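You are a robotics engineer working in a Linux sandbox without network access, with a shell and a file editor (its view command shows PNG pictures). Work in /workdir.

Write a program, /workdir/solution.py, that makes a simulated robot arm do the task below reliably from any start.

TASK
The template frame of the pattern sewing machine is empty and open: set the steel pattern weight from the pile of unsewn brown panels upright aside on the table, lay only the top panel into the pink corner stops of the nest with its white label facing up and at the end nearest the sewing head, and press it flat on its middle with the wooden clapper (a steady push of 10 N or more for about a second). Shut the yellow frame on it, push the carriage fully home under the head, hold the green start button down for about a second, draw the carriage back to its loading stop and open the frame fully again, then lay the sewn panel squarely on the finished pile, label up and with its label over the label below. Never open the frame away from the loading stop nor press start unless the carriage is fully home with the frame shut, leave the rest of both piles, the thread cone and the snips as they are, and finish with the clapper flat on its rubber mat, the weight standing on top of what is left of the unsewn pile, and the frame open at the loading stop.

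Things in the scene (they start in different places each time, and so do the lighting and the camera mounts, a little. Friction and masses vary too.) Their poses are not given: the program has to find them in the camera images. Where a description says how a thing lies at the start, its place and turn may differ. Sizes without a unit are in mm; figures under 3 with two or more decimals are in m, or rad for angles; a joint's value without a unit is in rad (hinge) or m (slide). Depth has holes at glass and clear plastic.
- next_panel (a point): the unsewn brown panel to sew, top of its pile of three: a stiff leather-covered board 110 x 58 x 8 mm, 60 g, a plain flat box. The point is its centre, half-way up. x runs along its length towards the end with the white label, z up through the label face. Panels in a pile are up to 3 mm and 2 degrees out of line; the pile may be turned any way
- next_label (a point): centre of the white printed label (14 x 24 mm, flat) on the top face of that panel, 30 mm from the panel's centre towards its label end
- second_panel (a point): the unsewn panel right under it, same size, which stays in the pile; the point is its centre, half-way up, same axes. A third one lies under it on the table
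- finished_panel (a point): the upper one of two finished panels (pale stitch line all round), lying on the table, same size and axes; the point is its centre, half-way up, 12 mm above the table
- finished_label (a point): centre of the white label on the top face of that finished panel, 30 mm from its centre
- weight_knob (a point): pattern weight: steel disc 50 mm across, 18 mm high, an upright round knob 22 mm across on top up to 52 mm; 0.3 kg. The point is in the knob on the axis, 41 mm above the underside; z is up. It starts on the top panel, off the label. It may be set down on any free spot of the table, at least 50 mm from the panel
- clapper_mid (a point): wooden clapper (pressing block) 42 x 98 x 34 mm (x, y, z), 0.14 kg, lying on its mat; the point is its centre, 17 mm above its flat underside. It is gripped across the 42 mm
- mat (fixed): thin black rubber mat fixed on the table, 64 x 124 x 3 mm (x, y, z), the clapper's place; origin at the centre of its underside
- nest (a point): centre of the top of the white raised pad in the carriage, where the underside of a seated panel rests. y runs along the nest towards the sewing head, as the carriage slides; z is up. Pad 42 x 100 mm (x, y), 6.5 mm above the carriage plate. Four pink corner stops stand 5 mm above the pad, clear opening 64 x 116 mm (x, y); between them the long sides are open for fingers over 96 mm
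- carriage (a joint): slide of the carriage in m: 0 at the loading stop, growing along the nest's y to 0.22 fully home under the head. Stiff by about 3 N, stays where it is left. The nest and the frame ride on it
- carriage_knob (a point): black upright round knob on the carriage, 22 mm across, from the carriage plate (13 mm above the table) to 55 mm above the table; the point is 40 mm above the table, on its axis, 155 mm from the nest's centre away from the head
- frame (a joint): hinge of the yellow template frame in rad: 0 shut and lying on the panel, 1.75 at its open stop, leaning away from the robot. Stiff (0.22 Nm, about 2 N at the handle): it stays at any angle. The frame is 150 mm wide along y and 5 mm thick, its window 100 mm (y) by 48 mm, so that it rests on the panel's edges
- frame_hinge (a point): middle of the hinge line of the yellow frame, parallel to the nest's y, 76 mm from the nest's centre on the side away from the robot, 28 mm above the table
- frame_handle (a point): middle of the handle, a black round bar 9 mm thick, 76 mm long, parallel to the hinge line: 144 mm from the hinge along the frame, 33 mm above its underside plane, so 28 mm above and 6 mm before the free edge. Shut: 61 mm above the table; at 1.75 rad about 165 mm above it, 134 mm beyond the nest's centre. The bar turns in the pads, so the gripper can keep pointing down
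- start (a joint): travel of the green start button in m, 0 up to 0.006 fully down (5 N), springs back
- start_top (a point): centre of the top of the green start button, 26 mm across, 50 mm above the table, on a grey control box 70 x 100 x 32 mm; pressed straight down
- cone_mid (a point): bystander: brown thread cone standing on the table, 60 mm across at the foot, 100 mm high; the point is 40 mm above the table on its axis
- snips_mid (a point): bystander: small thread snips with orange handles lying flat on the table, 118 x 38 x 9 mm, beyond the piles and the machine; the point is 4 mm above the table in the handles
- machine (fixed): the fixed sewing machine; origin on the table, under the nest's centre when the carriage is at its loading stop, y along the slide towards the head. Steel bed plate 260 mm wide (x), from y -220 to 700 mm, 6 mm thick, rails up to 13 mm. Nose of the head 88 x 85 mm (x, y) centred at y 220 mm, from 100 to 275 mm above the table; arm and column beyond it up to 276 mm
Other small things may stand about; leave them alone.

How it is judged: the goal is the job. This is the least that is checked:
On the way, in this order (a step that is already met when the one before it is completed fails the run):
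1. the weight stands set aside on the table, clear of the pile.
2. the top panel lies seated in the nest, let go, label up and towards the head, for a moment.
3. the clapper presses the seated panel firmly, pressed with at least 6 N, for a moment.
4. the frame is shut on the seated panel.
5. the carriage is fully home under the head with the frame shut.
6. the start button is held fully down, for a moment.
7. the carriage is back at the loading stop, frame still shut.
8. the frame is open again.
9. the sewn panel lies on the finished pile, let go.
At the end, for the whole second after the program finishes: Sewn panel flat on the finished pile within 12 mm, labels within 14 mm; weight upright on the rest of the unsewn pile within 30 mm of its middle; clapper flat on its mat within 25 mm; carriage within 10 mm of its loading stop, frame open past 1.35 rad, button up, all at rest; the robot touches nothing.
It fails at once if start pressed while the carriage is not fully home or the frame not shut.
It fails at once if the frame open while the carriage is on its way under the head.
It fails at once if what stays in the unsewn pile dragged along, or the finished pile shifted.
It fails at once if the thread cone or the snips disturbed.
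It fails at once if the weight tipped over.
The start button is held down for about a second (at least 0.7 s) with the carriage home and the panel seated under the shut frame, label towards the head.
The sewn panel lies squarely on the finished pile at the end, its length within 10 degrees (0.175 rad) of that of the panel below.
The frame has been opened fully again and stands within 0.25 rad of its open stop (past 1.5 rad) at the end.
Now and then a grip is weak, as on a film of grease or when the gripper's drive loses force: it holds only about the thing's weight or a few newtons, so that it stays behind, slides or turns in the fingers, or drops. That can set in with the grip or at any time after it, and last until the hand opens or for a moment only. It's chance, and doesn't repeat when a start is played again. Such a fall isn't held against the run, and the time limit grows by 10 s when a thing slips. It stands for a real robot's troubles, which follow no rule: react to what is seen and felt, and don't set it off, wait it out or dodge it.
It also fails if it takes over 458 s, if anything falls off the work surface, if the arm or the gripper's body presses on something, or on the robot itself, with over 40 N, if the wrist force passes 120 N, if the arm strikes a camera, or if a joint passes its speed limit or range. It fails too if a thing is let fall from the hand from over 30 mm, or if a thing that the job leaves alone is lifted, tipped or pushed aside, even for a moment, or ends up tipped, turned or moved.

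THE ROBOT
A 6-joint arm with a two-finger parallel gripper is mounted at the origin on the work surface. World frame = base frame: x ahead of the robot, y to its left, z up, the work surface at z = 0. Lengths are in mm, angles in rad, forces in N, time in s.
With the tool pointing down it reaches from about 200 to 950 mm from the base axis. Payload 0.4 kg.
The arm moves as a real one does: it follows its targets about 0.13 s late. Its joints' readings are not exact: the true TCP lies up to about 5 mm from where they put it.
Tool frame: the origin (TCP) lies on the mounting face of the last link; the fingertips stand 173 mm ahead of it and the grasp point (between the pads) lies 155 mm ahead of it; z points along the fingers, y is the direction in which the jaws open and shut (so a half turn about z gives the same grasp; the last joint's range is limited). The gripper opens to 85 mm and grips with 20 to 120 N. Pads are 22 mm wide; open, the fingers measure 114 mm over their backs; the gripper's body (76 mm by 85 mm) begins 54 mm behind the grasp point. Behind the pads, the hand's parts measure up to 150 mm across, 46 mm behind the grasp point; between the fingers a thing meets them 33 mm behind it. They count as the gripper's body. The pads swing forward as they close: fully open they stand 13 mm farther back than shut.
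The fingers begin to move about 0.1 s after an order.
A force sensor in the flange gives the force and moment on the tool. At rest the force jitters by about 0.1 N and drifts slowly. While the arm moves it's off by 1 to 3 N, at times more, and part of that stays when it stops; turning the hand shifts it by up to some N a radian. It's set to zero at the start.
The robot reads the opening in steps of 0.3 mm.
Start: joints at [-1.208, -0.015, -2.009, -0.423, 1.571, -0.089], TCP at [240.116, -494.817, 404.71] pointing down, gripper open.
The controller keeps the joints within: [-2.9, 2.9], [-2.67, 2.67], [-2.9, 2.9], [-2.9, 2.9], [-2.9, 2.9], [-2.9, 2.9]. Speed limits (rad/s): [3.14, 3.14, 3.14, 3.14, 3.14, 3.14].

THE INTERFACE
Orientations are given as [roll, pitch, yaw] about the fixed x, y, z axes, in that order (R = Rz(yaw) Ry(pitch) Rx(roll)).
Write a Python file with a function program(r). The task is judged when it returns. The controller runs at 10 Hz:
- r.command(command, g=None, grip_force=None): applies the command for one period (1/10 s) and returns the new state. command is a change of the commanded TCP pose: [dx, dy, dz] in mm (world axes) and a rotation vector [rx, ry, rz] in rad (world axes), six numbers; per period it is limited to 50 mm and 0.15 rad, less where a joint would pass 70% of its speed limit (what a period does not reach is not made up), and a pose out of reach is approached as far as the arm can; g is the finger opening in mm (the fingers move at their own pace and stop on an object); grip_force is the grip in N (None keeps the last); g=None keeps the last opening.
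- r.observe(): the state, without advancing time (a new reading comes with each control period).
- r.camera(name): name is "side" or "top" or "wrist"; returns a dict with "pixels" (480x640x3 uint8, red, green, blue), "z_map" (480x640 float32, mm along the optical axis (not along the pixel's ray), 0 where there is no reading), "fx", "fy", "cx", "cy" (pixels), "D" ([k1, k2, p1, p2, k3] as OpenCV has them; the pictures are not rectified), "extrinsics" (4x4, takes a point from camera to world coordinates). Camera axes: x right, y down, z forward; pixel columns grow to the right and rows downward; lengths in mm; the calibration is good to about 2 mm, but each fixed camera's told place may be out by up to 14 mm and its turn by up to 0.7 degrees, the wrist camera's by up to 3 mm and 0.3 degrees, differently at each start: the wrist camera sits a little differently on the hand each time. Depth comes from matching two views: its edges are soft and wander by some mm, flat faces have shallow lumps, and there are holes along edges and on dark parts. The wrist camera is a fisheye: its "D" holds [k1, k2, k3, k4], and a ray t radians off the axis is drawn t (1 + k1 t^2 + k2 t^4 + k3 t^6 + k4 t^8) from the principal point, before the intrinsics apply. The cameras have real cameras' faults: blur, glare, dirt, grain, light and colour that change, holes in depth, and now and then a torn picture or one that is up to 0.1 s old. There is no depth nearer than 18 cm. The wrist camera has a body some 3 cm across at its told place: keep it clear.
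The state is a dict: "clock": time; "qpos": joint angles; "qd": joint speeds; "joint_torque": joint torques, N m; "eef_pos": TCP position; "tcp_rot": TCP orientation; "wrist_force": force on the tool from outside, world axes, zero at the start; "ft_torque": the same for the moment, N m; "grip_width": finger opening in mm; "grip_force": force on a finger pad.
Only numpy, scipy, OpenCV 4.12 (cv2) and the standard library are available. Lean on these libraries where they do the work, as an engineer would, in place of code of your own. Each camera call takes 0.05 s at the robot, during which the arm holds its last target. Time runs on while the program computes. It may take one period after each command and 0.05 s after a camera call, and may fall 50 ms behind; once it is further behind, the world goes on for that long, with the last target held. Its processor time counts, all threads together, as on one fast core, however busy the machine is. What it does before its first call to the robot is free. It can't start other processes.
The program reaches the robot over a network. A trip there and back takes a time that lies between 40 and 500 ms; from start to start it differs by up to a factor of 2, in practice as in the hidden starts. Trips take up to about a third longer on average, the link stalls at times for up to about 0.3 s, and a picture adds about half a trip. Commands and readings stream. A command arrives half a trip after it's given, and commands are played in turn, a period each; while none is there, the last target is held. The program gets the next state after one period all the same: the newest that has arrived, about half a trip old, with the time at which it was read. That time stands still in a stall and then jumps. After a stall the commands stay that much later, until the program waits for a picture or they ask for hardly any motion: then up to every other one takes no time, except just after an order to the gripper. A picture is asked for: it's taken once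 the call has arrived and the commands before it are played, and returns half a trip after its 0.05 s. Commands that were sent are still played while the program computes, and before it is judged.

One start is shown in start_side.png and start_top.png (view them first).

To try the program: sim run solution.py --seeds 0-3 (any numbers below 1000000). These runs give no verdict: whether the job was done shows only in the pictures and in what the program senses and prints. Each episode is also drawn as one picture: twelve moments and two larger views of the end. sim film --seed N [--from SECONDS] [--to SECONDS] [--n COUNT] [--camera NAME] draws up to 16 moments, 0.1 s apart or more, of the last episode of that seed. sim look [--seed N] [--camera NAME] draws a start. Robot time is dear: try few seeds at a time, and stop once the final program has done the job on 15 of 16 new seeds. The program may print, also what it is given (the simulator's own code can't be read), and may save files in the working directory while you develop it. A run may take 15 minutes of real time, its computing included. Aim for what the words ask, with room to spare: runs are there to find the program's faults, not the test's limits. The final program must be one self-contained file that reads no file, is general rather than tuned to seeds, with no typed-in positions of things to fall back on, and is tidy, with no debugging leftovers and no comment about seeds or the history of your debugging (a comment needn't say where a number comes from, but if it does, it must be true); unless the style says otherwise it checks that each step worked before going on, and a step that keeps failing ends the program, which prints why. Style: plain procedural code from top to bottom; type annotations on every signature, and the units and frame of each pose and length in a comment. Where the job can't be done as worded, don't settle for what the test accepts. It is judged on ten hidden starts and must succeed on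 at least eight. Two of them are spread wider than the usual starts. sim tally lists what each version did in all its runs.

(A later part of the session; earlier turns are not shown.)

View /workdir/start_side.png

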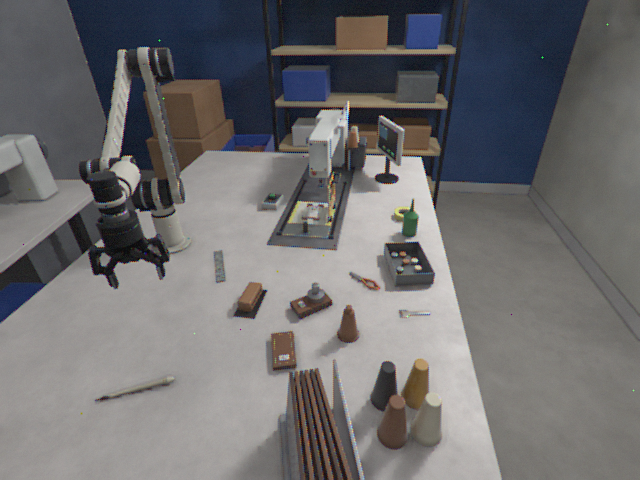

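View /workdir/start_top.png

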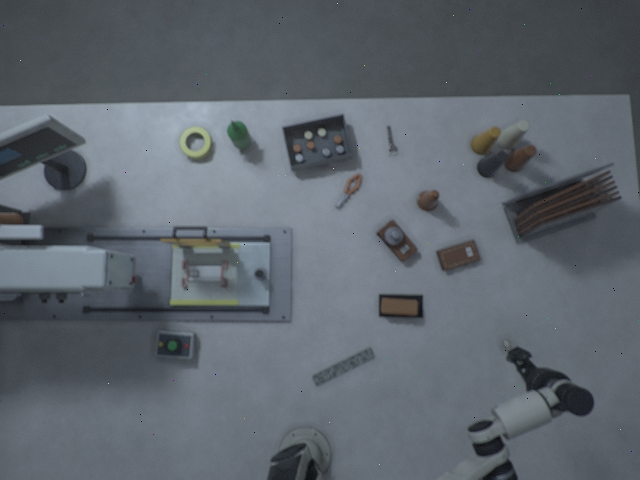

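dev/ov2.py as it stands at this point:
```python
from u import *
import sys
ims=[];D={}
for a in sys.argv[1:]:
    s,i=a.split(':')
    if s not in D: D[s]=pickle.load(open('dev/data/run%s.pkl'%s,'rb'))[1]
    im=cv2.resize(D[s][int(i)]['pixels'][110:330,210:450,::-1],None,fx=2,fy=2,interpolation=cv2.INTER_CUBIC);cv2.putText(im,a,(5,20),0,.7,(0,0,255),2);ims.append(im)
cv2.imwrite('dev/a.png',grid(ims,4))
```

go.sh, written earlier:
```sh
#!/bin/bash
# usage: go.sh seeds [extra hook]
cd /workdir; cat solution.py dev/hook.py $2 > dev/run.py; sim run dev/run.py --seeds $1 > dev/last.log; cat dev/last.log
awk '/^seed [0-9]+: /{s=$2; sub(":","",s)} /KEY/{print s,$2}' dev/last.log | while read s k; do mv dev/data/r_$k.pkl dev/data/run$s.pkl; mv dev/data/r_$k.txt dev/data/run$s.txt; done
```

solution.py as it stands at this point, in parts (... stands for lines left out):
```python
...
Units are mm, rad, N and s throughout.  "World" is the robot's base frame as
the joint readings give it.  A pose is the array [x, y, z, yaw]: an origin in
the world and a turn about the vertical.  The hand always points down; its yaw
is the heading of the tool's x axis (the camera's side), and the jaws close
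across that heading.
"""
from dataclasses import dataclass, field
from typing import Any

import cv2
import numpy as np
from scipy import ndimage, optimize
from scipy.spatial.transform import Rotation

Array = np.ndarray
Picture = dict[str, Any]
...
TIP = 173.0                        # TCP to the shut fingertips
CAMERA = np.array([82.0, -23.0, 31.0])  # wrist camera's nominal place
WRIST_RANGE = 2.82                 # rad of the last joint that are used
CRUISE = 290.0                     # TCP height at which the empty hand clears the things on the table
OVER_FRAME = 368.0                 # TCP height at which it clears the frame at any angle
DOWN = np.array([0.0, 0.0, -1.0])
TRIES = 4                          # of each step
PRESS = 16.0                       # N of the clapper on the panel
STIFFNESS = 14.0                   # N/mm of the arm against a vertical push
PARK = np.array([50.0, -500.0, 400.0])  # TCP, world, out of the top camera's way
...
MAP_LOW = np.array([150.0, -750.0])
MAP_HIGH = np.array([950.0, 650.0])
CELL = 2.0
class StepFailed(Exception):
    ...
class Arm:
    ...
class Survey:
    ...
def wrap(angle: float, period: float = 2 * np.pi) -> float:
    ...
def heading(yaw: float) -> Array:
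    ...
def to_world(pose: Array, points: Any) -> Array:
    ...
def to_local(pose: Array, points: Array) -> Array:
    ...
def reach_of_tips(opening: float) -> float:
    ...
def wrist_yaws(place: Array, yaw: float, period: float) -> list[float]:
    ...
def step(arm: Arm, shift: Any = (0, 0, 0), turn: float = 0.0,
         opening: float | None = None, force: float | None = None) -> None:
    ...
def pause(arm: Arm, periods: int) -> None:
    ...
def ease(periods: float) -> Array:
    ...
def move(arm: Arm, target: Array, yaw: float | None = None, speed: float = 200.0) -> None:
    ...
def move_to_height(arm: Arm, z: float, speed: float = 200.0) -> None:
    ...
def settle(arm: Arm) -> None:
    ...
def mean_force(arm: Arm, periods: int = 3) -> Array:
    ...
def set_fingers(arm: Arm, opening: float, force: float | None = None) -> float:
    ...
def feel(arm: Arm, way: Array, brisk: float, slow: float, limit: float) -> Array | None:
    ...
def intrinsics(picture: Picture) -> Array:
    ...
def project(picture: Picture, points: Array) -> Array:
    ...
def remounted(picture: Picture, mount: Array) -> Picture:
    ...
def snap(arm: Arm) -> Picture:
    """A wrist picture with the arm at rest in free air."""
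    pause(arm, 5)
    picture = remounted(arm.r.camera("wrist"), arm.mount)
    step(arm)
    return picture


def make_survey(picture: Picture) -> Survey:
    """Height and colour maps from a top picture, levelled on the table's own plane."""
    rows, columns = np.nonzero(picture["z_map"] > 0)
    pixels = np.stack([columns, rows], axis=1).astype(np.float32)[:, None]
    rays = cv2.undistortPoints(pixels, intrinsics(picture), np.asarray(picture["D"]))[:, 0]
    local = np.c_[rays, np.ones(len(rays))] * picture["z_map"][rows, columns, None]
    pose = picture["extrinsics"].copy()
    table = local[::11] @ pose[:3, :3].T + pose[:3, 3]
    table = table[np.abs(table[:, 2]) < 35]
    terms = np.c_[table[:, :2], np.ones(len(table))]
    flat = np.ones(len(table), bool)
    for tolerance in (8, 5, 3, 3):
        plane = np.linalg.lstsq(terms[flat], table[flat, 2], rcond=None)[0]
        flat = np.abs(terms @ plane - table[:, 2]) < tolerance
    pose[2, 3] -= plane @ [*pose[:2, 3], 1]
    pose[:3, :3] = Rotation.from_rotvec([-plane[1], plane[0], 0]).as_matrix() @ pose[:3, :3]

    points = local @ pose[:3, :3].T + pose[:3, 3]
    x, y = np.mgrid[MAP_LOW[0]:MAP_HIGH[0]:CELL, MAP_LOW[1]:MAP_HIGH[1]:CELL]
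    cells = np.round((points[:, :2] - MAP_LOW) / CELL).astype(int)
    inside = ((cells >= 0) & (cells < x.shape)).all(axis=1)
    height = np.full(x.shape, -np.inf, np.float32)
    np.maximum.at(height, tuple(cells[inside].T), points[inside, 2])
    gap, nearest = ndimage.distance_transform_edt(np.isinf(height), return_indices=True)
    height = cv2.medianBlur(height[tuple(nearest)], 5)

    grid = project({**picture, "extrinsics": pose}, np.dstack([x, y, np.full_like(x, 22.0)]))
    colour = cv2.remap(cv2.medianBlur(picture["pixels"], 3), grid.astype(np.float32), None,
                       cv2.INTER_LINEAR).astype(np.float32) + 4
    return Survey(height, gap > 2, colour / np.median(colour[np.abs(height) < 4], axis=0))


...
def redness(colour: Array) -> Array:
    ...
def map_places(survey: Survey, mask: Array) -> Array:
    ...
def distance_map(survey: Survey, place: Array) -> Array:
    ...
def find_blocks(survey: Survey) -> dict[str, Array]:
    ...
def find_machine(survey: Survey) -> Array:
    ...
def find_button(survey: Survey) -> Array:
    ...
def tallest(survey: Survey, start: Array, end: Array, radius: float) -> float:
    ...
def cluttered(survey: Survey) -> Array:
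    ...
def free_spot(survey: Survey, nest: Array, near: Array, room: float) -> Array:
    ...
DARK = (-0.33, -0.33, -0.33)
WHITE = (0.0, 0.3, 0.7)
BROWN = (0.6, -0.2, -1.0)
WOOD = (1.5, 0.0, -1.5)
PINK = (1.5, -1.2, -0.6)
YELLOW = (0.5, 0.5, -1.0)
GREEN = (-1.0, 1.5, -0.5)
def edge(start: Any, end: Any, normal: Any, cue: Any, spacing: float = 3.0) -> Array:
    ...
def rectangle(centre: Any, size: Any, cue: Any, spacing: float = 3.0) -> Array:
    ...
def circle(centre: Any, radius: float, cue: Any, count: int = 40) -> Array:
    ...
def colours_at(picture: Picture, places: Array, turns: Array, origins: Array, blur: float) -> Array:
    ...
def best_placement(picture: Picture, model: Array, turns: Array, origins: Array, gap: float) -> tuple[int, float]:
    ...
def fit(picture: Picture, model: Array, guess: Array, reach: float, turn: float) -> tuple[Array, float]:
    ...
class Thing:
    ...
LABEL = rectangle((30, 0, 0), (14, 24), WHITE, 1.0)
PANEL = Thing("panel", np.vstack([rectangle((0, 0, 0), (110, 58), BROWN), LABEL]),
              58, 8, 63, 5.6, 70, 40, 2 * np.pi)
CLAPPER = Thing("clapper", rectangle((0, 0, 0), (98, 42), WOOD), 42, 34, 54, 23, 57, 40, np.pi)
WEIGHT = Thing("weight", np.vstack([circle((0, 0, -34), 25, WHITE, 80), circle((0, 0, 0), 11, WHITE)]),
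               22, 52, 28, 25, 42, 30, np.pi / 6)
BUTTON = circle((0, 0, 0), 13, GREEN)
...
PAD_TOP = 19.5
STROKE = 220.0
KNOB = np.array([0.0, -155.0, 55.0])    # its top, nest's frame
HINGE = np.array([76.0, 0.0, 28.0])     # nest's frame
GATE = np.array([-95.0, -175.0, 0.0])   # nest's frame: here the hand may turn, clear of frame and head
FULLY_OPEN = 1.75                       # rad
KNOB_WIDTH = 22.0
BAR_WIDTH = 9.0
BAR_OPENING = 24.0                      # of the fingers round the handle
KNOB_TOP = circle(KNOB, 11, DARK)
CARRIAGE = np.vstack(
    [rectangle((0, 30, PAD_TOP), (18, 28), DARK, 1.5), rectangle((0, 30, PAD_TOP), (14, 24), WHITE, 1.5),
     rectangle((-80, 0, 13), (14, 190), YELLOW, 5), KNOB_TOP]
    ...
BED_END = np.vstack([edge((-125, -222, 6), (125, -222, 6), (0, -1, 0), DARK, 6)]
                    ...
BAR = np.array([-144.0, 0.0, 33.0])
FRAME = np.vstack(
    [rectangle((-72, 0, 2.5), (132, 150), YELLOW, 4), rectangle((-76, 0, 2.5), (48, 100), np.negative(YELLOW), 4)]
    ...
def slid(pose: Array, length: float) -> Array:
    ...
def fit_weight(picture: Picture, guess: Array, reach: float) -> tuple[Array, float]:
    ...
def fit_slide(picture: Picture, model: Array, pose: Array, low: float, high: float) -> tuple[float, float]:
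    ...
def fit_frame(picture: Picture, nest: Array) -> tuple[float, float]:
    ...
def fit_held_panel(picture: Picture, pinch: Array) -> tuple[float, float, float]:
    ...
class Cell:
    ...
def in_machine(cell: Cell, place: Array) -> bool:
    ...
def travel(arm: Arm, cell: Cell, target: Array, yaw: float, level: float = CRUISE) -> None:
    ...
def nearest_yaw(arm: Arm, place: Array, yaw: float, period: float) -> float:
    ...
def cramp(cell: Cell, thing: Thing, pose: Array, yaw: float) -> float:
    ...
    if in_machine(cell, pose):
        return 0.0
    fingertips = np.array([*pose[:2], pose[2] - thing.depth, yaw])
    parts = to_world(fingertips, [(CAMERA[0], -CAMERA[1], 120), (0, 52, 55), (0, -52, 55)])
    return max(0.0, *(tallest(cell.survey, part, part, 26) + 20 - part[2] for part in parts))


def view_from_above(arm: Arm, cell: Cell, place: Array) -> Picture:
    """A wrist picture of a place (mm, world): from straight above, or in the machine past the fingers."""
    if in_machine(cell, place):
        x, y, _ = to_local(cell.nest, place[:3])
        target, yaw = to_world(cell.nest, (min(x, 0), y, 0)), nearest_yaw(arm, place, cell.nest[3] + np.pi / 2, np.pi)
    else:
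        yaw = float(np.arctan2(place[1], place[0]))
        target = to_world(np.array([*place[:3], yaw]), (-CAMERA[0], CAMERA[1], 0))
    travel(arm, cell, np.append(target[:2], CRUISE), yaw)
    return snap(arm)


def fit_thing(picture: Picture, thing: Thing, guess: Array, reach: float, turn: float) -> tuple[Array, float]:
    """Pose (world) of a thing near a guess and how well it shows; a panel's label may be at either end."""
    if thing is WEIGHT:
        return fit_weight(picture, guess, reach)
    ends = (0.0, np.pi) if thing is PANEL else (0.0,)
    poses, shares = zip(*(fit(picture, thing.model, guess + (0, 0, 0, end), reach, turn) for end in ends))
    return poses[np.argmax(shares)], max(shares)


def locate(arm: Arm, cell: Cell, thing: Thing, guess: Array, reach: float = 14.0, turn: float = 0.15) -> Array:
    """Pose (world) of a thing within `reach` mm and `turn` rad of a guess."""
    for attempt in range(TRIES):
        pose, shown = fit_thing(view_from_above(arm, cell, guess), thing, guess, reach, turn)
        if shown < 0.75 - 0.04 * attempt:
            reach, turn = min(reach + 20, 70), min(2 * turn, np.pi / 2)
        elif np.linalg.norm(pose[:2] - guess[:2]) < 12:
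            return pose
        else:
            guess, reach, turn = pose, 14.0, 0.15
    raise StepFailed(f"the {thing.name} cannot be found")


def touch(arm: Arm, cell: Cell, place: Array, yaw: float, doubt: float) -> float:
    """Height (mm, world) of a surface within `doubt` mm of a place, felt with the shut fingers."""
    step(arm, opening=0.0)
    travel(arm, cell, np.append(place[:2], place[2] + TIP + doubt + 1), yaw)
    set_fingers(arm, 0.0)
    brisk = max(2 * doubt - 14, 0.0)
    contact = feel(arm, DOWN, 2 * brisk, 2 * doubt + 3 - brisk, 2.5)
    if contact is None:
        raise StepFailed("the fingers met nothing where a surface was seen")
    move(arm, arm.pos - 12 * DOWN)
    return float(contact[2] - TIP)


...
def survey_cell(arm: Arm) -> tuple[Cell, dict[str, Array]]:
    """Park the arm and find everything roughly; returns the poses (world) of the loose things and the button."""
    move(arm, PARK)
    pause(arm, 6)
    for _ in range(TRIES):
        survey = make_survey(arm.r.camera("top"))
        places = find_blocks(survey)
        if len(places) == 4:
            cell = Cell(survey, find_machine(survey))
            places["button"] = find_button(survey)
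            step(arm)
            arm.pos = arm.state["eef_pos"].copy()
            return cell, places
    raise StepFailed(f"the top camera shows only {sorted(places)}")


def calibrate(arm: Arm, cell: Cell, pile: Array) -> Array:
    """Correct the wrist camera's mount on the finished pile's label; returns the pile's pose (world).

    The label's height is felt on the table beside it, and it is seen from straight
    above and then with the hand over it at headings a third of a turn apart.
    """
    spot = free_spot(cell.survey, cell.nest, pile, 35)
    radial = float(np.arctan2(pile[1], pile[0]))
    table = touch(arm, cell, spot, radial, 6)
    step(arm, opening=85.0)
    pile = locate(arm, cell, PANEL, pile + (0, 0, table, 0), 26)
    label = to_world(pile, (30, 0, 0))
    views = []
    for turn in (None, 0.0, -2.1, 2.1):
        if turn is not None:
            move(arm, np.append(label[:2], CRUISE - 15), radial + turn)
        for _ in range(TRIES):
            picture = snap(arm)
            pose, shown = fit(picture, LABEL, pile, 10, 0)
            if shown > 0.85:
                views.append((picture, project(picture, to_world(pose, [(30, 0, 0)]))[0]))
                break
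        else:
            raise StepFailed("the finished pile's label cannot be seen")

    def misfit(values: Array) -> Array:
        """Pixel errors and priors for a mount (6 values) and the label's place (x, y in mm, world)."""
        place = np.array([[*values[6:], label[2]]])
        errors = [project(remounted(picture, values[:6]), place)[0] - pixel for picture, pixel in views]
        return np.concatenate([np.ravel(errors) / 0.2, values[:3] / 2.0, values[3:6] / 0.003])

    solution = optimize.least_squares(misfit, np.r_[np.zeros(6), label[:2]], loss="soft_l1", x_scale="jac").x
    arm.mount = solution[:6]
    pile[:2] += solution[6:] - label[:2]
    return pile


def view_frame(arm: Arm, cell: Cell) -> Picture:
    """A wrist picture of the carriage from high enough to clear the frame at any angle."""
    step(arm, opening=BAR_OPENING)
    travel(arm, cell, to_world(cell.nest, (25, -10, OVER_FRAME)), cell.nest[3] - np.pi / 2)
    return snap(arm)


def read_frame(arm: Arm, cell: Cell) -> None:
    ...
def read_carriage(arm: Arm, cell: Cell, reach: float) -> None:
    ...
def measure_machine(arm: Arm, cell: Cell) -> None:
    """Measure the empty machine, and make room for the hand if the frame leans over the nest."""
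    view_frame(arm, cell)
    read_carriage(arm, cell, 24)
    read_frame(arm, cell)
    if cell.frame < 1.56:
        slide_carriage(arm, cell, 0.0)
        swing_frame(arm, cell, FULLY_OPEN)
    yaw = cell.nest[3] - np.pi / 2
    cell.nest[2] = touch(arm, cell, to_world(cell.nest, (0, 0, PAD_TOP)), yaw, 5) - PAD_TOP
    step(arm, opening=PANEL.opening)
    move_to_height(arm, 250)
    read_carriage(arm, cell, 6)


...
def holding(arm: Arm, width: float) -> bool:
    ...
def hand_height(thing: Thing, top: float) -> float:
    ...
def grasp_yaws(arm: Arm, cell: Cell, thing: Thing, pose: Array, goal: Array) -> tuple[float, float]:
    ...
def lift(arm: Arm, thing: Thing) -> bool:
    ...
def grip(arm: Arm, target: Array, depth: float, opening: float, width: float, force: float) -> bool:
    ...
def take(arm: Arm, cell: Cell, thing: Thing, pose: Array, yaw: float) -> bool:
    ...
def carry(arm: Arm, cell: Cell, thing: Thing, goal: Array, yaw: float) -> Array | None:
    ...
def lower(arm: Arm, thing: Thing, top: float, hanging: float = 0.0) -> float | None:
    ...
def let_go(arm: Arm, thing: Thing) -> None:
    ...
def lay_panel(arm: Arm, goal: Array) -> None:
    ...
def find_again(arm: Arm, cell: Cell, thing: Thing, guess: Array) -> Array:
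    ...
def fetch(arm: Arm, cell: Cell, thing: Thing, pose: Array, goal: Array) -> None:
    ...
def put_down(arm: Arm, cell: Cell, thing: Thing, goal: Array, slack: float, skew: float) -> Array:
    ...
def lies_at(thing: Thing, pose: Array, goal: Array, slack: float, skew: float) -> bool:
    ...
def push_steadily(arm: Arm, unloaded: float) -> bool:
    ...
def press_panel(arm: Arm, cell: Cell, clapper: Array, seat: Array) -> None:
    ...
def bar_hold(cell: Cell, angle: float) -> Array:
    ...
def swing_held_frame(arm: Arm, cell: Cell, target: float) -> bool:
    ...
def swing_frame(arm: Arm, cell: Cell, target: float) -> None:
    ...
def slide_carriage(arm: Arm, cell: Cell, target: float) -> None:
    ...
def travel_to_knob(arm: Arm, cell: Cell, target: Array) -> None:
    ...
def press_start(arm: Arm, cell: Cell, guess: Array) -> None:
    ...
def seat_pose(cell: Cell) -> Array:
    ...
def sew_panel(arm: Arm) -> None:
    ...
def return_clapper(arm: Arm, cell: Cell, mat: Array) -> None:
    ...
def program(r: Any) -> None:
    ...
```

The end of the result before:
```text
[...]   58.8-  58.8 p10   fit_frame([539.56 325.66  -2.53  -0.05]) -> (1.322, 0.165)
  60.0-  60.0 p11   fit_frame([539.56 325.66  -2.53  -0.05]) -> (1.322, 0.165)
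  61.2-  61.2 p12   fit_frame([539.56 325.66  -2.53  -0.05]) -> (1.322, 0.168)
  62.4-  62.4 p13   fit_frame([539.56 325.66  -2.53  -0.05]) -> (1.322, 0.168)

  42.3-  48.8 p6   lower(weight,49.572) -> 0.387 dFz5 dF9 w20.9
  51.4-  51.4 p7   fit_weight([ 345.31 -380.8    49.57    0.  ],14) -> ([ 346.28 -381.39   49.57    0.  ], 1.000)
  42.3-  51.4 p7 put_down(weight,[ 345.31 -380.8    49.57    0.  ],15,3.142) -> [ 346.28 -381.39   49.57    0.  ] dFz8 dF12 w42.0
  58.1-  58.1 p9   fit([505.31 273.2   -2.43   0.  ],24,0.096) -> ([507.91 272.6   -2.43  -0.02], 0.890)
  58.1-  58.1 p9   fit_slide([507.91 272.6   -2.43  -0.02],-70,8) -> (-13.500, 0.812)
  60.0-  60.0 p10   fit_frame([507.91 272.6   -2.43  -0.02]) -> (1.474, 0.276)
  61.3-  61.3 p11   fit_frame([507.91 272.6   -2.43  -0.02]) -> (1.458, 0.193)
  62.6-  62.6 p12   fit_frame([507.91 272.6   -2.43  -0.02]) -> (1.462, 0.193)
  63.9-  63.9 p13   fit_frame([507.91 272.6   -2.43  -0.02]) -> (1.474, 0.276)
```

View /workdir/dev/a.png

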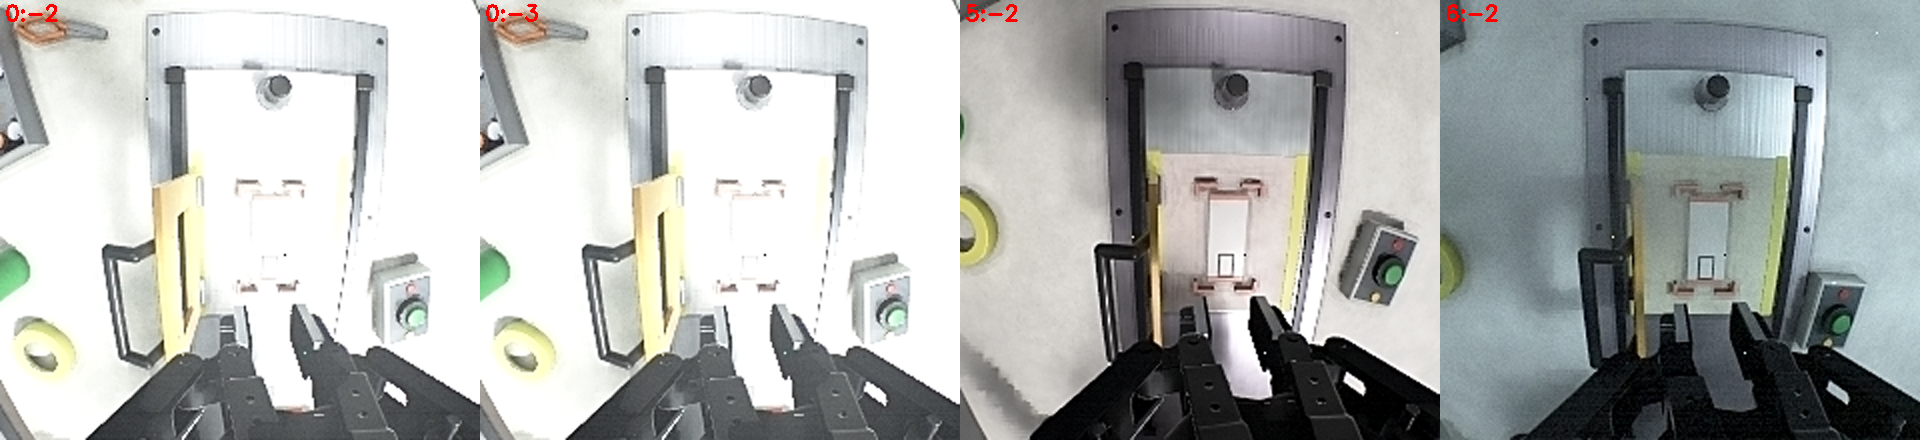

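```bash
cd /workdir; python3 - <<'E'
exec(open('dev/ed.py').read())
rep('''def make_survey(''','''def snaps(arm: Arm) -> Iterator[Picture]:
    """Wrist pictures from where the hand is, then from ever nearer the base, where glare falls elsewhere."""
    for attempt in range(TRIES):
        if attempt:
            move(arm, arm.pos - 30 * heading(np.arctan2(arm.pos[1], arm.pos[0])))
        yield snap(arm)


def make_survey(''')
rep("import Any","import Any, Iterator")
body("def view_from_above(","def fit_thing(",'''def go_to_view(arm: Arm, cell: Cell, place: Array) -> None:
    """Take the camera straight above a place (mm, world); in the machine, the hand."""
    if in_machine(cell, place):
        x, y, _ = to_local(cell.nest, place[:3])
        target, yaw = to_world(cell.nest, (min(x, 0), y, 0)), nearest_yaw(arm, place, cell.nest[3] + np.pi / 2, np.pi)
    else:
        yaw = float(np.arctan2(place[1], place[0]))
        target = to_world(np.array([*place[:3], yaw]), (-CAMERA[0], CAMERA[1], 0))
    travel(arm, cell, np.append(target[:2], CRUISE), yaw)


''')
body("    for attempt in range(TRIES):\n        pose, shown = fit_thing(view","def touch(",'''    for _ in range(TRIES):
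        go_to_view(arm, cell, guess)
        for attempt, picture in enumerate(snaps(arm)):
            pose, shown = fit_thing(picture, thing, guess, min(reach + 15 * attempt, 64), min(turn * (1 + attempt), 1.6))
            if shown > 0.78 - 0.04 * attempt:
                break
        else:
            break
        if np.linalg.norm(pose[:2] - guess[:2]) < 15:
            return pose
        guess, reach, turn = pose, 14.0, 0.15
    raise StepFailed(f"the {thing.name} cannot be found")


''')
rep('''        for _ in range(TRIES):
            picture = snap(arm)
            pose, shown = fit(picture, LABEL''','''        for picture in snaps(arm):
            pose, shown = fit(picture, LABEL''')
body("def view_frame(","    if cell.frame < 1.56",'''def go_over_frame(arm: Arm, cell: Cell, x: float = 25.0) -> None:
    """Take the hand above the carriage at x (mm, nest's frame), clear of the frame at any angle."""
    step(arm, opening=BAR_OPENING)
    travel(arm, cell, to_world(cell.nest, (x, -10, OVER_FRAME)), cell.nest[3] - np.pi / 2)


def read_frame(arm: Arm, cell: Cell) -> None:
    """Measure the frame's angle, from further places while it is seen edge on."""
    for x, enough in ((25.0, 0.5), (-95.0, 0.5), (25.0, 0.35), (-95.0, 0.35), (100.0, 0.35)):
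        go_over_frame(arm, cell, x)
        cell.frame, shown = fit_frame(snap(arm), cell.nest)
        if shown > enough:
            return
    raise StepFailed("the frame cannot be seen")


def read_carriage(arm: Arm, cell: Cell, reach: float) -> None:
    """Measure the nest's pose, known within `reach` mm, and the slide, from where the hand is."""
    for attempt, picture in enumerate(snaps(arm)):
        nest, shown = fit(picture, CARRIAGE, cell.nest, reach, reach / 250)
        stop, stop_shown = fit_slide(picture, BED_END, nest, -70, 8)
        if shown > 0.4 - 0.07 * attempt and stop_shown > 0.5:
            cell.nest, cell.slide = nest, -stop
            return
    raise StepFailed("the carriage cannot be seen")


def measure_machine(arm: Arm, cell: Cell) -> None:
    """Measure the empty machine, and make room for the hand if the frame leans over the nest."""
    go_over_frame(arm, cell)
    read_carriage(arm, cell, 24)
    read_frame(arm, cell)
''')
rep('''    for _ in range(TRIES):
        button, shown = fit(snap(arm), BUTTON''','''    for picture in snaps(arm):
        button, shown = fit(picture, BUTTON''')
save()
E
time dev/go.sh 0,5,6,7
```

```text
seed 0: ran (275.7 s, 1.93 s of it while the program computed)
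  peaks (forces smoothed over 0.04 s; joint_speed as a share of its limit): {'wrist_N': 32.12, 'joint_speed': 0.58}
  printed:
    weight set aside
    panel seated
    panel pressed
    panel sewn
    panel on the finished pile
    weight back on the pile
    KEY 56856
seed 5: ran (318.87 s, 1.39 s of it while the program computed)
  peaks (forces smoothed over 0.04 s; joint_speed as a share of its limit): {'wrist_N': 28.79, 'joint_speed': 0.54}
  printed:
    weight set aside
    the panel stayed behind
    panel seated
    the clapper slipped
    panel pressed
    panel sewn
    panel on the finished pile
    weight back on the pile
    KEY 43563
seed 6: ran (306.37 s, 1.52 s of it while the program computed)
  peaks (forces smoothed over 0.04 s; joint_speed as a share of its limit): {'wrist_N': 28.72, 'joint_speed': 0.47}
  printed:
    weight set aside
    panel seated
    panel pressed
    panel sewn
    panel on the finished pile
    weight back on the pile
    KEY 67193
seed 7: ran (219.39 s, 1.03 s of it while the program computed)
  peaks (forces smoothed over 0.04 s; joint_speed as a share of its limit): {'wrist_N': 28.95, 'joint_speed': 0.58}
  printed:
    weight set aside
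    panel seated
    panel pressed
    the frame stands at 0.13 rad
    the frame stands at 0.21 rad
    the frame stands at 0.22 rad
    the frame stands at 0.22 rad
    Given up: the frame cannot be shut.
    KEY 24241
seed 0 drawn, picture: /workdir/pics/film_35_0.png
seed 5 drawn, picture: /workdir/pics/film_35_5.png
seed 6 drawn, picture: /workdir/pics/film_35_6.png
seed 7 drawn, picture: /workdir/pics/film_35_7.png
4 run

real	7m12.809s
user	0m0.049s
sys	0m0.033s
```

```bash
cd /workdir; tail -n 32 dev/data/run7.txt; echo; awk -F- '$1>50 && $1<200' dev/data/run5.txt; echo; awk -F- '$1>50 && $1<150' dev/data/run6.txt | grep -v feel; echo;  awk -F- '$1>50 && $1<110' dev/data/run0.txt | grep -v feel;python3 dev/ov2.py 7:-5 7:-4 7:-3 7:-2
```

View /workdir/dev/a.png

```text
 104.1- 109.3 p13 take(panel,[ 657.41 -170.61   21.49    5.78],-0.501) -> True dFz7 dF9 w56.3
 109.3- 114.0 p13 carry(panel,[529.97 207.66  25.12   1.52],1.517) -> None dFz3 dF5 w56.3
 115.2- 115.2 p14   fit_held_panel([529.97 207.66  71.     1.52]) -> (1.500, -0.015, 0.866)
 115.7- 118.7 p14     feel([ 0.  0. -1.],7.447,7,4.000) -> [530.15 207.73 188.89] dFz5 dF5 w56.3
 115.2- 118.7 p14   lower(panel,25.116,0.847) -> 0.767 dFz5 dF7 w56.3
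 121.4- 121.4 p15   fit([529.97 207.66  25.12   1.52],14,0.150) -> ([528.97 208.46  25.12   1.51], 0.903)
 121.4- 121.4 p15   fit([529.97 207.66  25.12   4.66],14,0.150) -> ([528.77 208.86  25.12   4.65], 0.516)
 114.0- 121.4 p15 put_down(panel,[529.97 207.66  25.12   1.52],3.600,0.060) -> [528.97 208.46  25.12   1.51] dFz8 dF9 w70.0
 126.1- 126.1 p16   fit([ 475.62 -261.48   34.58    1.33],14.000,0.150) -> ([ 475.62 -262.48   34.58    1.31], 1.000)
 121.4- 126.1 p16 locate(clapper,[ 475.62 -261.48   34.58    1.33]) -> [ 475.62 -262.48   34.58    1.31] dFz2 dF6 w70.0
 128.6- 131.3 p16     feel([ 0.  0. -1.],11.000,0,6) -> None dFz1 dF1 w56.9
 126.1- 134.1 p16   take(clapper,[ 475.62 -262.48   34.58    1.31],-1.828) -> True dFz4 dF8 w41.4
 134.1- 137.9 p16   carry(clapper,[528.97 208.46  59.12   1.51],-1.635) -> None dFz3 dF4 w41.4
 138.6- 144.1 p16     feel([ 0.  0. -1.],24.000,7,4.000) -> [529.27 208.41 207.58] dFz7 dF9 w41.4
 138.2- 144.1 p16   lower(clapper,59.116) -> 0.060 dFz7 dF9 w41.4
 126.1- 149.1 p16 press_panel([ 475.62 -262.48   34.58    1.31],[528.97 208.46  25.12   1.51]) -> None dFz13 dF13 w41.4
 149.1- 152.8 p16 carry(clapper,[ 475.62 -262.48   34.58    1.31],-1.828) -> None dFz3 dF3 w41.4
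 153.4- 158.7 p16     feel([ 0.  0. -1.],24.000,7,4.000) -> [ 475.63 -262.45  183.2 ] dFz7 dF10 w41.4
 152.8- 158.7 p16   lower(clapper,34.575) -> 0.224 dFz7 dF10 w41.4
 161.3- 161.3 p17   fit([ 475.62 -262.48   34.58    1.31],14,0.150) -> ([ 475.42 -265.08   34.58    1.31], 0.989)
 152.8- 161.3 p17 put_down(clapper,[ 475.62 -262.48   34.58    1.31],8,0.200) -> [ 475.42 -265.08   34.58    1.31] dFz13 dF18 w56.9
 166.0- 166.0 p18 fit_frame([529.97 207.66  -2.38  -0.05]) -> (1.750, 0.689)
 167.7- 170.4 p18   feel([ 0.  0. -1.],13.000,0,6) -> None dFz1 dF1 w24.1
 176.6- 183.9 p18     feel([-0.32  0.02 -0.95],26.644,9,8) -> [461.9  212.2  218.21] dFz13 dF12 w8.0
 171.9- 183.9 p18   swing_held_frame(0.000) -> True dFz13 dF13 w8.0
 187.9- 187.9 p19   fit_frame([529.97 207.66  -2.38  -0.05]) -> (0.126, 0.652)
 190.1- 192.8 p19   feel([ 0.  0. -1.],13.000,0,6) -> None dFz1 dF2 w24.1
 198.1- 198.1 p20   fit_frame([529.97 207.66  -2.38  -0.05]) -> (0.214, 0.612)
 200.1- 202.7 p20   feel([ 0.  0. -1.],13.000,0,6) -> None dFz1 dF2 w24.1
 207.8- 207.8 p21   fit_frame([529.97 207.66  -2.38  -0.05]) -> (0.218, 0.599)
 209.8- 212.3 p21   feel([ 0.  0. -1.],13.000,0,6) -> None dFz1 dF1 w24.1
 217.3- 217.3 p22   fit_frame([529.97 207.66  -2.38  -0.05]) -> (0.218, 0.599)

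  55.2-  55.2 p8   fit([543.5  327.52  -2.45  -0.03],24,0.096) -> ([539.5  325.92  -2.45  -0.05], 0.877)
  55.2-  55.2 p8   fit_slide([539.5  325.92  -2.45  -0.05],-70,8) -> (-29.000, 0.850)
  57.0-  57.0 p9   fit_frame([539.5  325.92  -2.45  -0.05]) -> (1.322, 0.161)
  59.1-  59.1 p10   fit_frame([539.5  325.92  -2.45  -0.05]) -> (1.470, 0.907)
  63.0-  65.3 p10     feel([ 0.  0. -1.],11.000,0,6) -> None dFz1 dF2 w42.0
  67.3-  71.3 p10     feel([-0.05 -1.   -0.  ],6.000,14,8) -> [530.87 142.23 200.64] dFz12 dF9 w21.2
  59.1-  72.7 p10   slide_carriage(0.000) -> None dFz12 dF17 w42.0
  77.2-  79.8 p10     feel([ 0.  0. -1.],13.000,0,6) -> None dFz1 dF2 w24.1
  82.0-  85.1 p10       feel([ 0.93 -0.04 -0.37],3.057,9,8) -> [674.24 292.47 319.34] dFz11 dF9 w8.0
  81.1-  85.1 p10     swing_held_frame(1.750) -> True dFz11 dF14 w8.0
  88.6-  88.6 p11     fit_frame([538.19 298.06  -2.45  -0.05]) -> (1.750, 0.860)
  72.7-  88.6 p11   swing_frame(1.750) -> None dFz14 dF18 w24.1
  90.4-  93.6 p11     feel([ 0.  0. -1.],0.000,13.000,2.500) -> [538.12 298.15 190.07] dFz7 dF9 w0.0
  88.6-  93.9 p11   touch([538.19 298.06  17.05],-1.618,5) -> 17.067 dFz10 dF12 w0.0
  95.7-  95.7 p12   fit([538.19 298.06  -2.43  -0.05],6,0.024) -> ([539.19 300.46  -2.43  -0.05], 0.859)
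  95.7-  95.7 p12   fit_slide([539.19 300.46  -2.43  -0.05],-70,8) -> (-3.500, 0.820)
 100.7- 100.7 p13   fit([ 413.68 -309.93   21.55    2.63],14.000,0.150) -> ([ 417.48 -308.53   21.55    2.61], 0.591)
 100.7- 100.7 p13   fit([ 413.68 -309.93   21.55    5.77],14.000,0.150) -> ([ 417.28 -308.13   21.55    5.76], 1.000)
  95.7- 100.7 p13 locate(panel,[ 413.68 -309.93   21.55    2.63]) -> [ 417.28 -308.13   21.55    5.76] dFz2 dF3 w70.0
 102.5- 105.4 p13   feel([ 0.  0. -1.],0.000,11.000,2.500) -> [ 417.37 -308.19  194.67] dFz4 dF5 w0.0
 100.7- 105.8 p13 touch([ 417.28 -308.13   21.55    5.76],-0.528,4) -> 21.671 dFz9 dF9 w0.0
 106.7- 108.6 p13   feel([ 0.  0. -1.],8.600,0,6) -> None dFz0 dF1 w70.0
 105.8- 110.7 p13 take(panel,[ 417.28 -308.13   21.67    5.76],-0.528) -> False dFz7 dF8 w0.0
 114.3- 114.3 p14   fit([ 417.28 -308.13   21.67    5.76],14.000,0.150) -> ([ 416.68 -308.13   21.67    5.76], 1.000)
 114.3- 114.3 p14   fit([ 417.28 -308.13   21.67    8.9 ],14.000,0.150) -> ([ 417.08 -308.53   21.67    8.89], 0.591)
 112.5- 114.3 p14 locate(panel,[ 417.28 -308.13   21.67    5.76]) -> [ 416.68 -308.13   21.67    5.76] dFz1 dF1 w70.0
 116.1- 118.1 p14   feel([ 0.  0. -1.],8.600,0,6) -> None dFz1 dF1 w70.0
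 114.3- 120.3 p14 take(panel,[ 416.68 -308.13   21.67    5.76],-0.524) -> True dFz5 dF5 w56.3
 120.3- 125.0 p14 carry(panel,[539.19 300.46  25.07   1.52],1.524) -> None dFz3 dF7 w56.3
 126.1- 126.1 p15   fit_held_panel([539.19 300.46  71.     1.52]) -> (2.000, -0.030, 0.823)
 126.8- 130.1 p15     feel([ 0.  0. -1.],8.310,7,4.000) -> [539.3  298.48 188.6 ] dFz6 dF6 w56.3
 126.3- 130.1 p15   lower(panel,25.067,1.710) -> 0.525 dFz6 dF7 w56.3
 132.6- 132.6 p16   fit([539.19 300.46  25.07   1.52],14,0.150) -> ([538.39 299.46  25.07   1.51], 0.914)
 132.6- 132.6 p16   fit([539.19 300.46  25.07   4.67],14,0.150) -> ([538.39 301.86  25.07   4.66], 0.505)
 125.0- 132.6 p16 put_down(panel,[539.19 300.46  25.07   1.52],3.600,0.060) -> [538.39 299.46  25.07   1.51] dFz8 dF9 w70.0
 137.2- 137.2 p17   fit([ 408.78 -152.45   34.55    1.93],14.000,0.150) -> ([ 411.98 -150.65   34.55    1.89], 1.000)
 132.6- 137.2 p17 locate(clapper,[ 408.78 -152.45   34.55    1.93]) -> [ 411.98 -150.65   34.55    1.89] dFz2 dF6 w70.0
 139.3- 141.5 p17     feel([ 0.  0. -1.],11.000,0,6) -> None dFz1 dF2 w56.9
 137.2- 144.3 p17   take(clapper,[ 411.98 -150.65   34.55    1.89],-1.251) -> True dFz2 dF4 w40.8
 144.3- 148.0 p17   carry(clapper,[538.39 299.46  59.07   1.51],-1.628) -> None dFz3 dF3 w40.8
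 148.7- 151.9 p17     feel([ 0.  0. -1.],24.000,7,4.000) -> [538.66 299.55 219.65] dFz9 dF10 w40.8
 148.3- 151.9 p17   lower(clapper,59.067) -> 12.184 dFz9 dF11 w40.8
 154.6- 154.6 p18       fit([538.39 299.46  59.07   1.51],44,0.800) -> ([539.79 292.46  59.07   1.5 ], 0.967)
 153.2- 154.6 p18     locate(clapper,[538.39 299.46  59.07   1.51],44,0.800) -> [539.79 292.46  59.07   1.5 ] dFz1 dF2 w56.9
 155.7- 158.3 p18       feel([ 0.  0. -1.],61.567,17.000,2.500) -> [539.9  292.68 231.87] dFz9 dF9 w0.0
 154.6- 158.6 p18     touch([539.79 292.46  46.39],-1.618,22.392) -> 58.869 dFz13 dF14 w0.0
 160.6- 160.6 p19       fit([539.79 292.46  58.87   1.5 ],14.000,0.150) -> ([539.79 292.26  58.87   1.52], 0.957)
 158.6- 160.6 p19     locate(clapper,[539.79 292.46  58.87   1.5 ]) -> [539.79 292.26  58.87   1.52] dFz3 dF5 w56.9
 153.2- 160.6 p19   find_again(clapper,[538.39 299.46  59.07   1.51]) -> [539.79 292.26  58.87   1.52] dFz13 dF14 w56.9
 161.7- 164.0 p19     feel([ 0.  0. -1.],11.000,0,6) -> None dFz1 dF3 w56.9
 160.6- 166.7 p19   take(clapper,[539.79 292.26  58.87   1.52],-1.624) -> True dFz7 dF7 w41.1
 166.7- 168.0 p19   carry(clapper,[538.39 299.46  59.07   1.51],-1.628) -> None dFz2 dF1 w41.1
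 168.6- 173.9 p19     feel([ 0.  0. -1.],24.000,7,4.000) -> [538.51 299.54 207.5 ] dFz5 dF6 w41.4
 168.3- 173.9 p19   lower(clapper,59.067) -> 0.028 dFz5 dF6 w41.4
 137.2- 179.0 p19 press_panel([ 411.98 -150.65   34.55    1.89],[538.39 299.46  25.07   1.51]) -> None dFz15 dF15 w41.1
 179.0- 182.6 p19 carry(clapper,[ 411.98 -150.65   34.55    1.89],-1.251) -> None dFz3 dF3 w41.1
 183.3- 188.5 p19     feel([ 0.  0. -1.],24.000,7,4.000) -> [ 411.9  -150.92  183.48] dFz7 dF9 w41.4
 182.6- 188.5 p19   lower(clapper,34.551) -> 0.527 dFz7 dF10 w41.4
 191.0- 191.0 p20   fit([ 411.98 -150.65   34.55    1.89],14,0.150) -> ([ 412.18 -148.25   34.55    1.89], 1.000)
 182.6- 191.0 p20 put_down(clapper,[ 411.98 -150.65   34.55    1.89],8,0.200) -> [ 412.18 -148.25   34.55    1.89] dFz17 dF20 w56.9
 195.5- 195.5 p21 fit_frame([539.19 300.46  -2.43  -0.05]) -> (1.750, 0.860)
 197.2- 199.6 p21   feel([ 0.  0. -1.],13.000,0,6) -> None dFz1 dF1 w24.1
 195.5- 216.8 p22 swing_frame(0.000) -> None dFz17 dF20 w24.1

  52.0-  52.0 p7   fit_weight([ 345.37 -380.8    49.58    0.  ],14) -> ([ 346.58 -381.54   49.58    0.  ], 1.000)
  57.6-  57.6 p8   fit([505.37 273.2   -2.42   0.  ],24,0.096) -> ([507.77 272.8   -2.42  -0.02], 0.890)
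  57.6-  57.6 p8   fit_slide([507.77 272.8   -2.42  -0.02],-70,8) -> (-14.000, 0.820)
  59.6-  59.6 p9   fit_frame([507.77 272.8   -2.42  -0.02]) -> (1.474, 0.267)
  61.8-  61.8 p10   fit_frame([507.77 272.8   -2.42  -0.02]) -> (1.458, 0.876)
  61.8-  76.1 p10   slide_carriage(0.000) -> None dFz14 dF19 w42.0
  84.9-  89.1 p10     swing_held_frame(1.750) -> True dFz11 dF19 w8.0
  92.7-  92.7 p11     fit_frame([507.45 259.31  -2.42  -0.02]) -> (1.750, 0.882)
  76.1-  92.7 p11   swing_frame(1.750) -> None dFz14 dF20 w24.1
  92.7-  98.3 p11   touch([507.45 259.31  17.08],-1.595,5) -> 17.137 dFz10 dF12 w0.0
 100.3- 100.3 p12   fit([507.45 259.31  -2.36  -0.02],6,0.024) -> ([508.05 261.51  -2.36  -0.03], 0.863)
 100.3- 100.3 p12   fit_slide([508.05 261.51  -2.36  -0.03],-70,8) -> (-3.000, 0.805)
  52.0- 100.3 p12 measure_machine() -> None dFz14 dF22 w70.0
 105.8- 105.8 p13   fit([ 436.79 -487.41   21.58    2.41],14.000,0.150) -> ([ 438.19 -480.41   21.58    2.41], 0.613)
 105.8- 105.8 p13   fit([ 436.79 -487.41   21.58    5.55],14.000,0.150) -> ([ 437.59 -480.01   21.58    5.56], 1.000)
 100.3- 105.8 p13 locate(panel,[ 436.79 -487.41   21.58    2.41]) -> [ 437.59 -480.01   21.58    5.56] dFz2 dF5 w70.0
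 105.8- 110.8 p13 touch([ 437.59 -480.01   21.58    5.56],-0.724,4) -> 21.556 dFz8 dF8 w0.0
 110.8- 116.2 p13 take(panel,[ 437.59 -480.01   21.56    5.56],-0.724) -> True dFz18 dF13 w56.3
 116.2- 121.5 p13 carry(panel,[508.05 261.51  25.14   1.55],1.546) -> None dFz3 dF9 w56.3
 122.7- 122.7 p14   fit_held_panel([508.05 261.51  76.8    1.55]) -> (1.000, -0.010, 0.844)
 122.7- 126.5 p14   lower(panel,25.137,0.560) -> 0.668 dFz5 dF6 w56.3
 129.2- 129.2 p15   fit([508.05 261.51  25.14   1.55],14,0.150) -> ([508.05 261.31  25.14   1.55], 0.876)
 129.2- 129.2 p15   fit([508.05 261.51  25.14   4.69],14,0.150) -> ([508.25 265.31  25.14   4.68], 0.473)
 121.5- 129.2 p15 put_down(panel,[508.05 261.51  25.14   1.55],3.600,0.060) -> [508.05 261.31  25.14   1.55] dFz9 dF10 w70.0
 133.9- 133.9 p16   fit([ 418.31 -153.57   34.58    1.82],14.000,0.150) -> ([ 417.91 -150.77   34.58    1.8 ], 1.000)
 129.2- 133.9 p16 locate(clapper,[ 418.31 -153.57   34.58    1.82]) -> [ 417.91 -150.77   34.58    1.8 ] dFz1 dF7 w70.0
 133.9- 141.4 p16   take(clapper,[ 417.91 -150.77   34.58    1.8 ],-1.337) -> True dFz6 dF8 w41.4
 141.4- 144.8 p16   carry(clapper,[508.05 261.31  59.14   1.55],-1.593) -> None dFz4 dF3 w41.4
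 145.1- 151.3 p16   lower(clapper,59.137) -> 0.020 dFz7 dF8 w41.4
 133.9- 156.0 p16 press_panel([ 417.91 -150.77   34.58    1.8 ],[508.05 261.31  25.14   1.55]) -> None dFz13 dF14 w41.4

  53.8-  53.8 p8   fit_weight([ 603.76 -368.58   49.68    0.  ],14) -> ([ 604.8  -368.66   49.68    0.  ], 1.000)
  59.1-  59.1 p9   fit([543.76 165.42  -2.32  -0.1 ],24,0.096) -> ([538.16 162.62  -2.32  -0.08], 0.282)
  59.1-  59.1 p9   fit_slide([538.16 162.62  -2.32  -0.08],-70,8) -> (-24.000, 0.797)
  61.2-  61.2 p10   fit([543.76 165.42  -2.32  -0.1 ],24,0.096) -> ([540.16 162.82  -2.32  -0.1 ], 0.392)
  61.2-  61.2 p10   fit_slide([540.16 162.82  -2.32  -0.1 ],-70,8) -> (-25.000, 0.880)
  63.4-  63.4 p11   fit_frame([540.16 162.82  -2.32  -0.1 ]) -> (1.686, 0.519)
  63.4-  69.3 p11   touch([540.16 162.82  17.18],-1.668,5) -> 17.122 dFz13 dF15 w0.0
  71.3-  71.3 p12   fit([540.16 162.82  -2.38  -0.1 ],6,0.024) -> ([540.36 164.22  -2.38  -0.1 ], 0.584)
  71.3-  71.3 p12   fit_slide([540.36 164.22  -2.38  -0.1 ],-70,8) -> (-26.000, 0.887)
  53.8-  71.3 p12 measure_machine() -> None dFz13 dF13 w70.0
  75.7-  75.7 p13   fit([ 488.87 -336.73   21.68    1.54],14.000,0.150) -> ([ 490.67 -336.93   21.68    1.57], 1.000)
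  75.7-  75.7 p13   fit([ 488.87 -336.73   21.68    4.68],14.000,0.150) -> ([ 490.87 -337.13   21.68    4.71], 0.591)
  71.3-  75.7 p13 locate(panel,[ 488.87 -336.73   21.68    1.54]) -> [ 490.67 -336.93   21.68    1.57] dFz2 dF9 w70.0
  75.7-  81.7 p13 touch([ 490.67 -336.93   21.68    1.57],-1.574,4) -> 21.585 dFz8 dF10 w0.0
  81.7-  87.4 p13 take(panel,[ 490.67 -336.93   21.59    1.57],-1.574) -> True dFz9 dF10 w56.3
  87.4-  91.5 p13 carry(panel,[540.36 164.22  25.12   1.47],-1.670) -> None dFz3 dF4 w56.3
  92.9-  92.9 p14   fit_held_panel([540.36 164.22  71.     1.47]) -> (0.000, 0.000, 0.828)
  92.9-  97.1 p14   lower(panel,25.122,0.000) -> 0.449 dFz7 dF8 w56.3
  99.9-  99.9 p15   fit([540.36 164.22  25.12   1.47],14,0.150) -> ([541.56 163.02  25.12   1.48], 0.919)
  99.9-  99.9 p15   fit([540.36 164.22  25.12   4.61],14,0.150) -> ([543.16 161.22  25.12   4.6 ], 0.468)
  91.5-  99.9 p15 put_down(panel,[540.36 164.22  25.12   1.47],3.600,0.060) -> [541.56 163.02  25.12   1.48] dFz10 dF10 w70.0
 103.8- 103.8 p16   fit([ 429.48 -186.89   34.68    1.95],14.000,0.150) -> ([ 430.08 -185.49   34.68    1.93], 1.000)
  99.9- 103.8 p16 locate(clapper,[ 429.48 -186.89   34.68    1.95]) -> [ 430.08 -185.49   34.68    1.93] dFz2 dF9 w70.0
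 103.8- 111.7 p16   take(clapper,[ 430.08 -185.49   34.68    1.93],-1.209) -> True dFz5 dF9 w41.4
 103.8- 127.0 p16 press_panel([ 430.08 -185.49   34.68    1.93],[541.56 163.02  25.12   1.48]) -> None dFz12 dF14 w41.4
```

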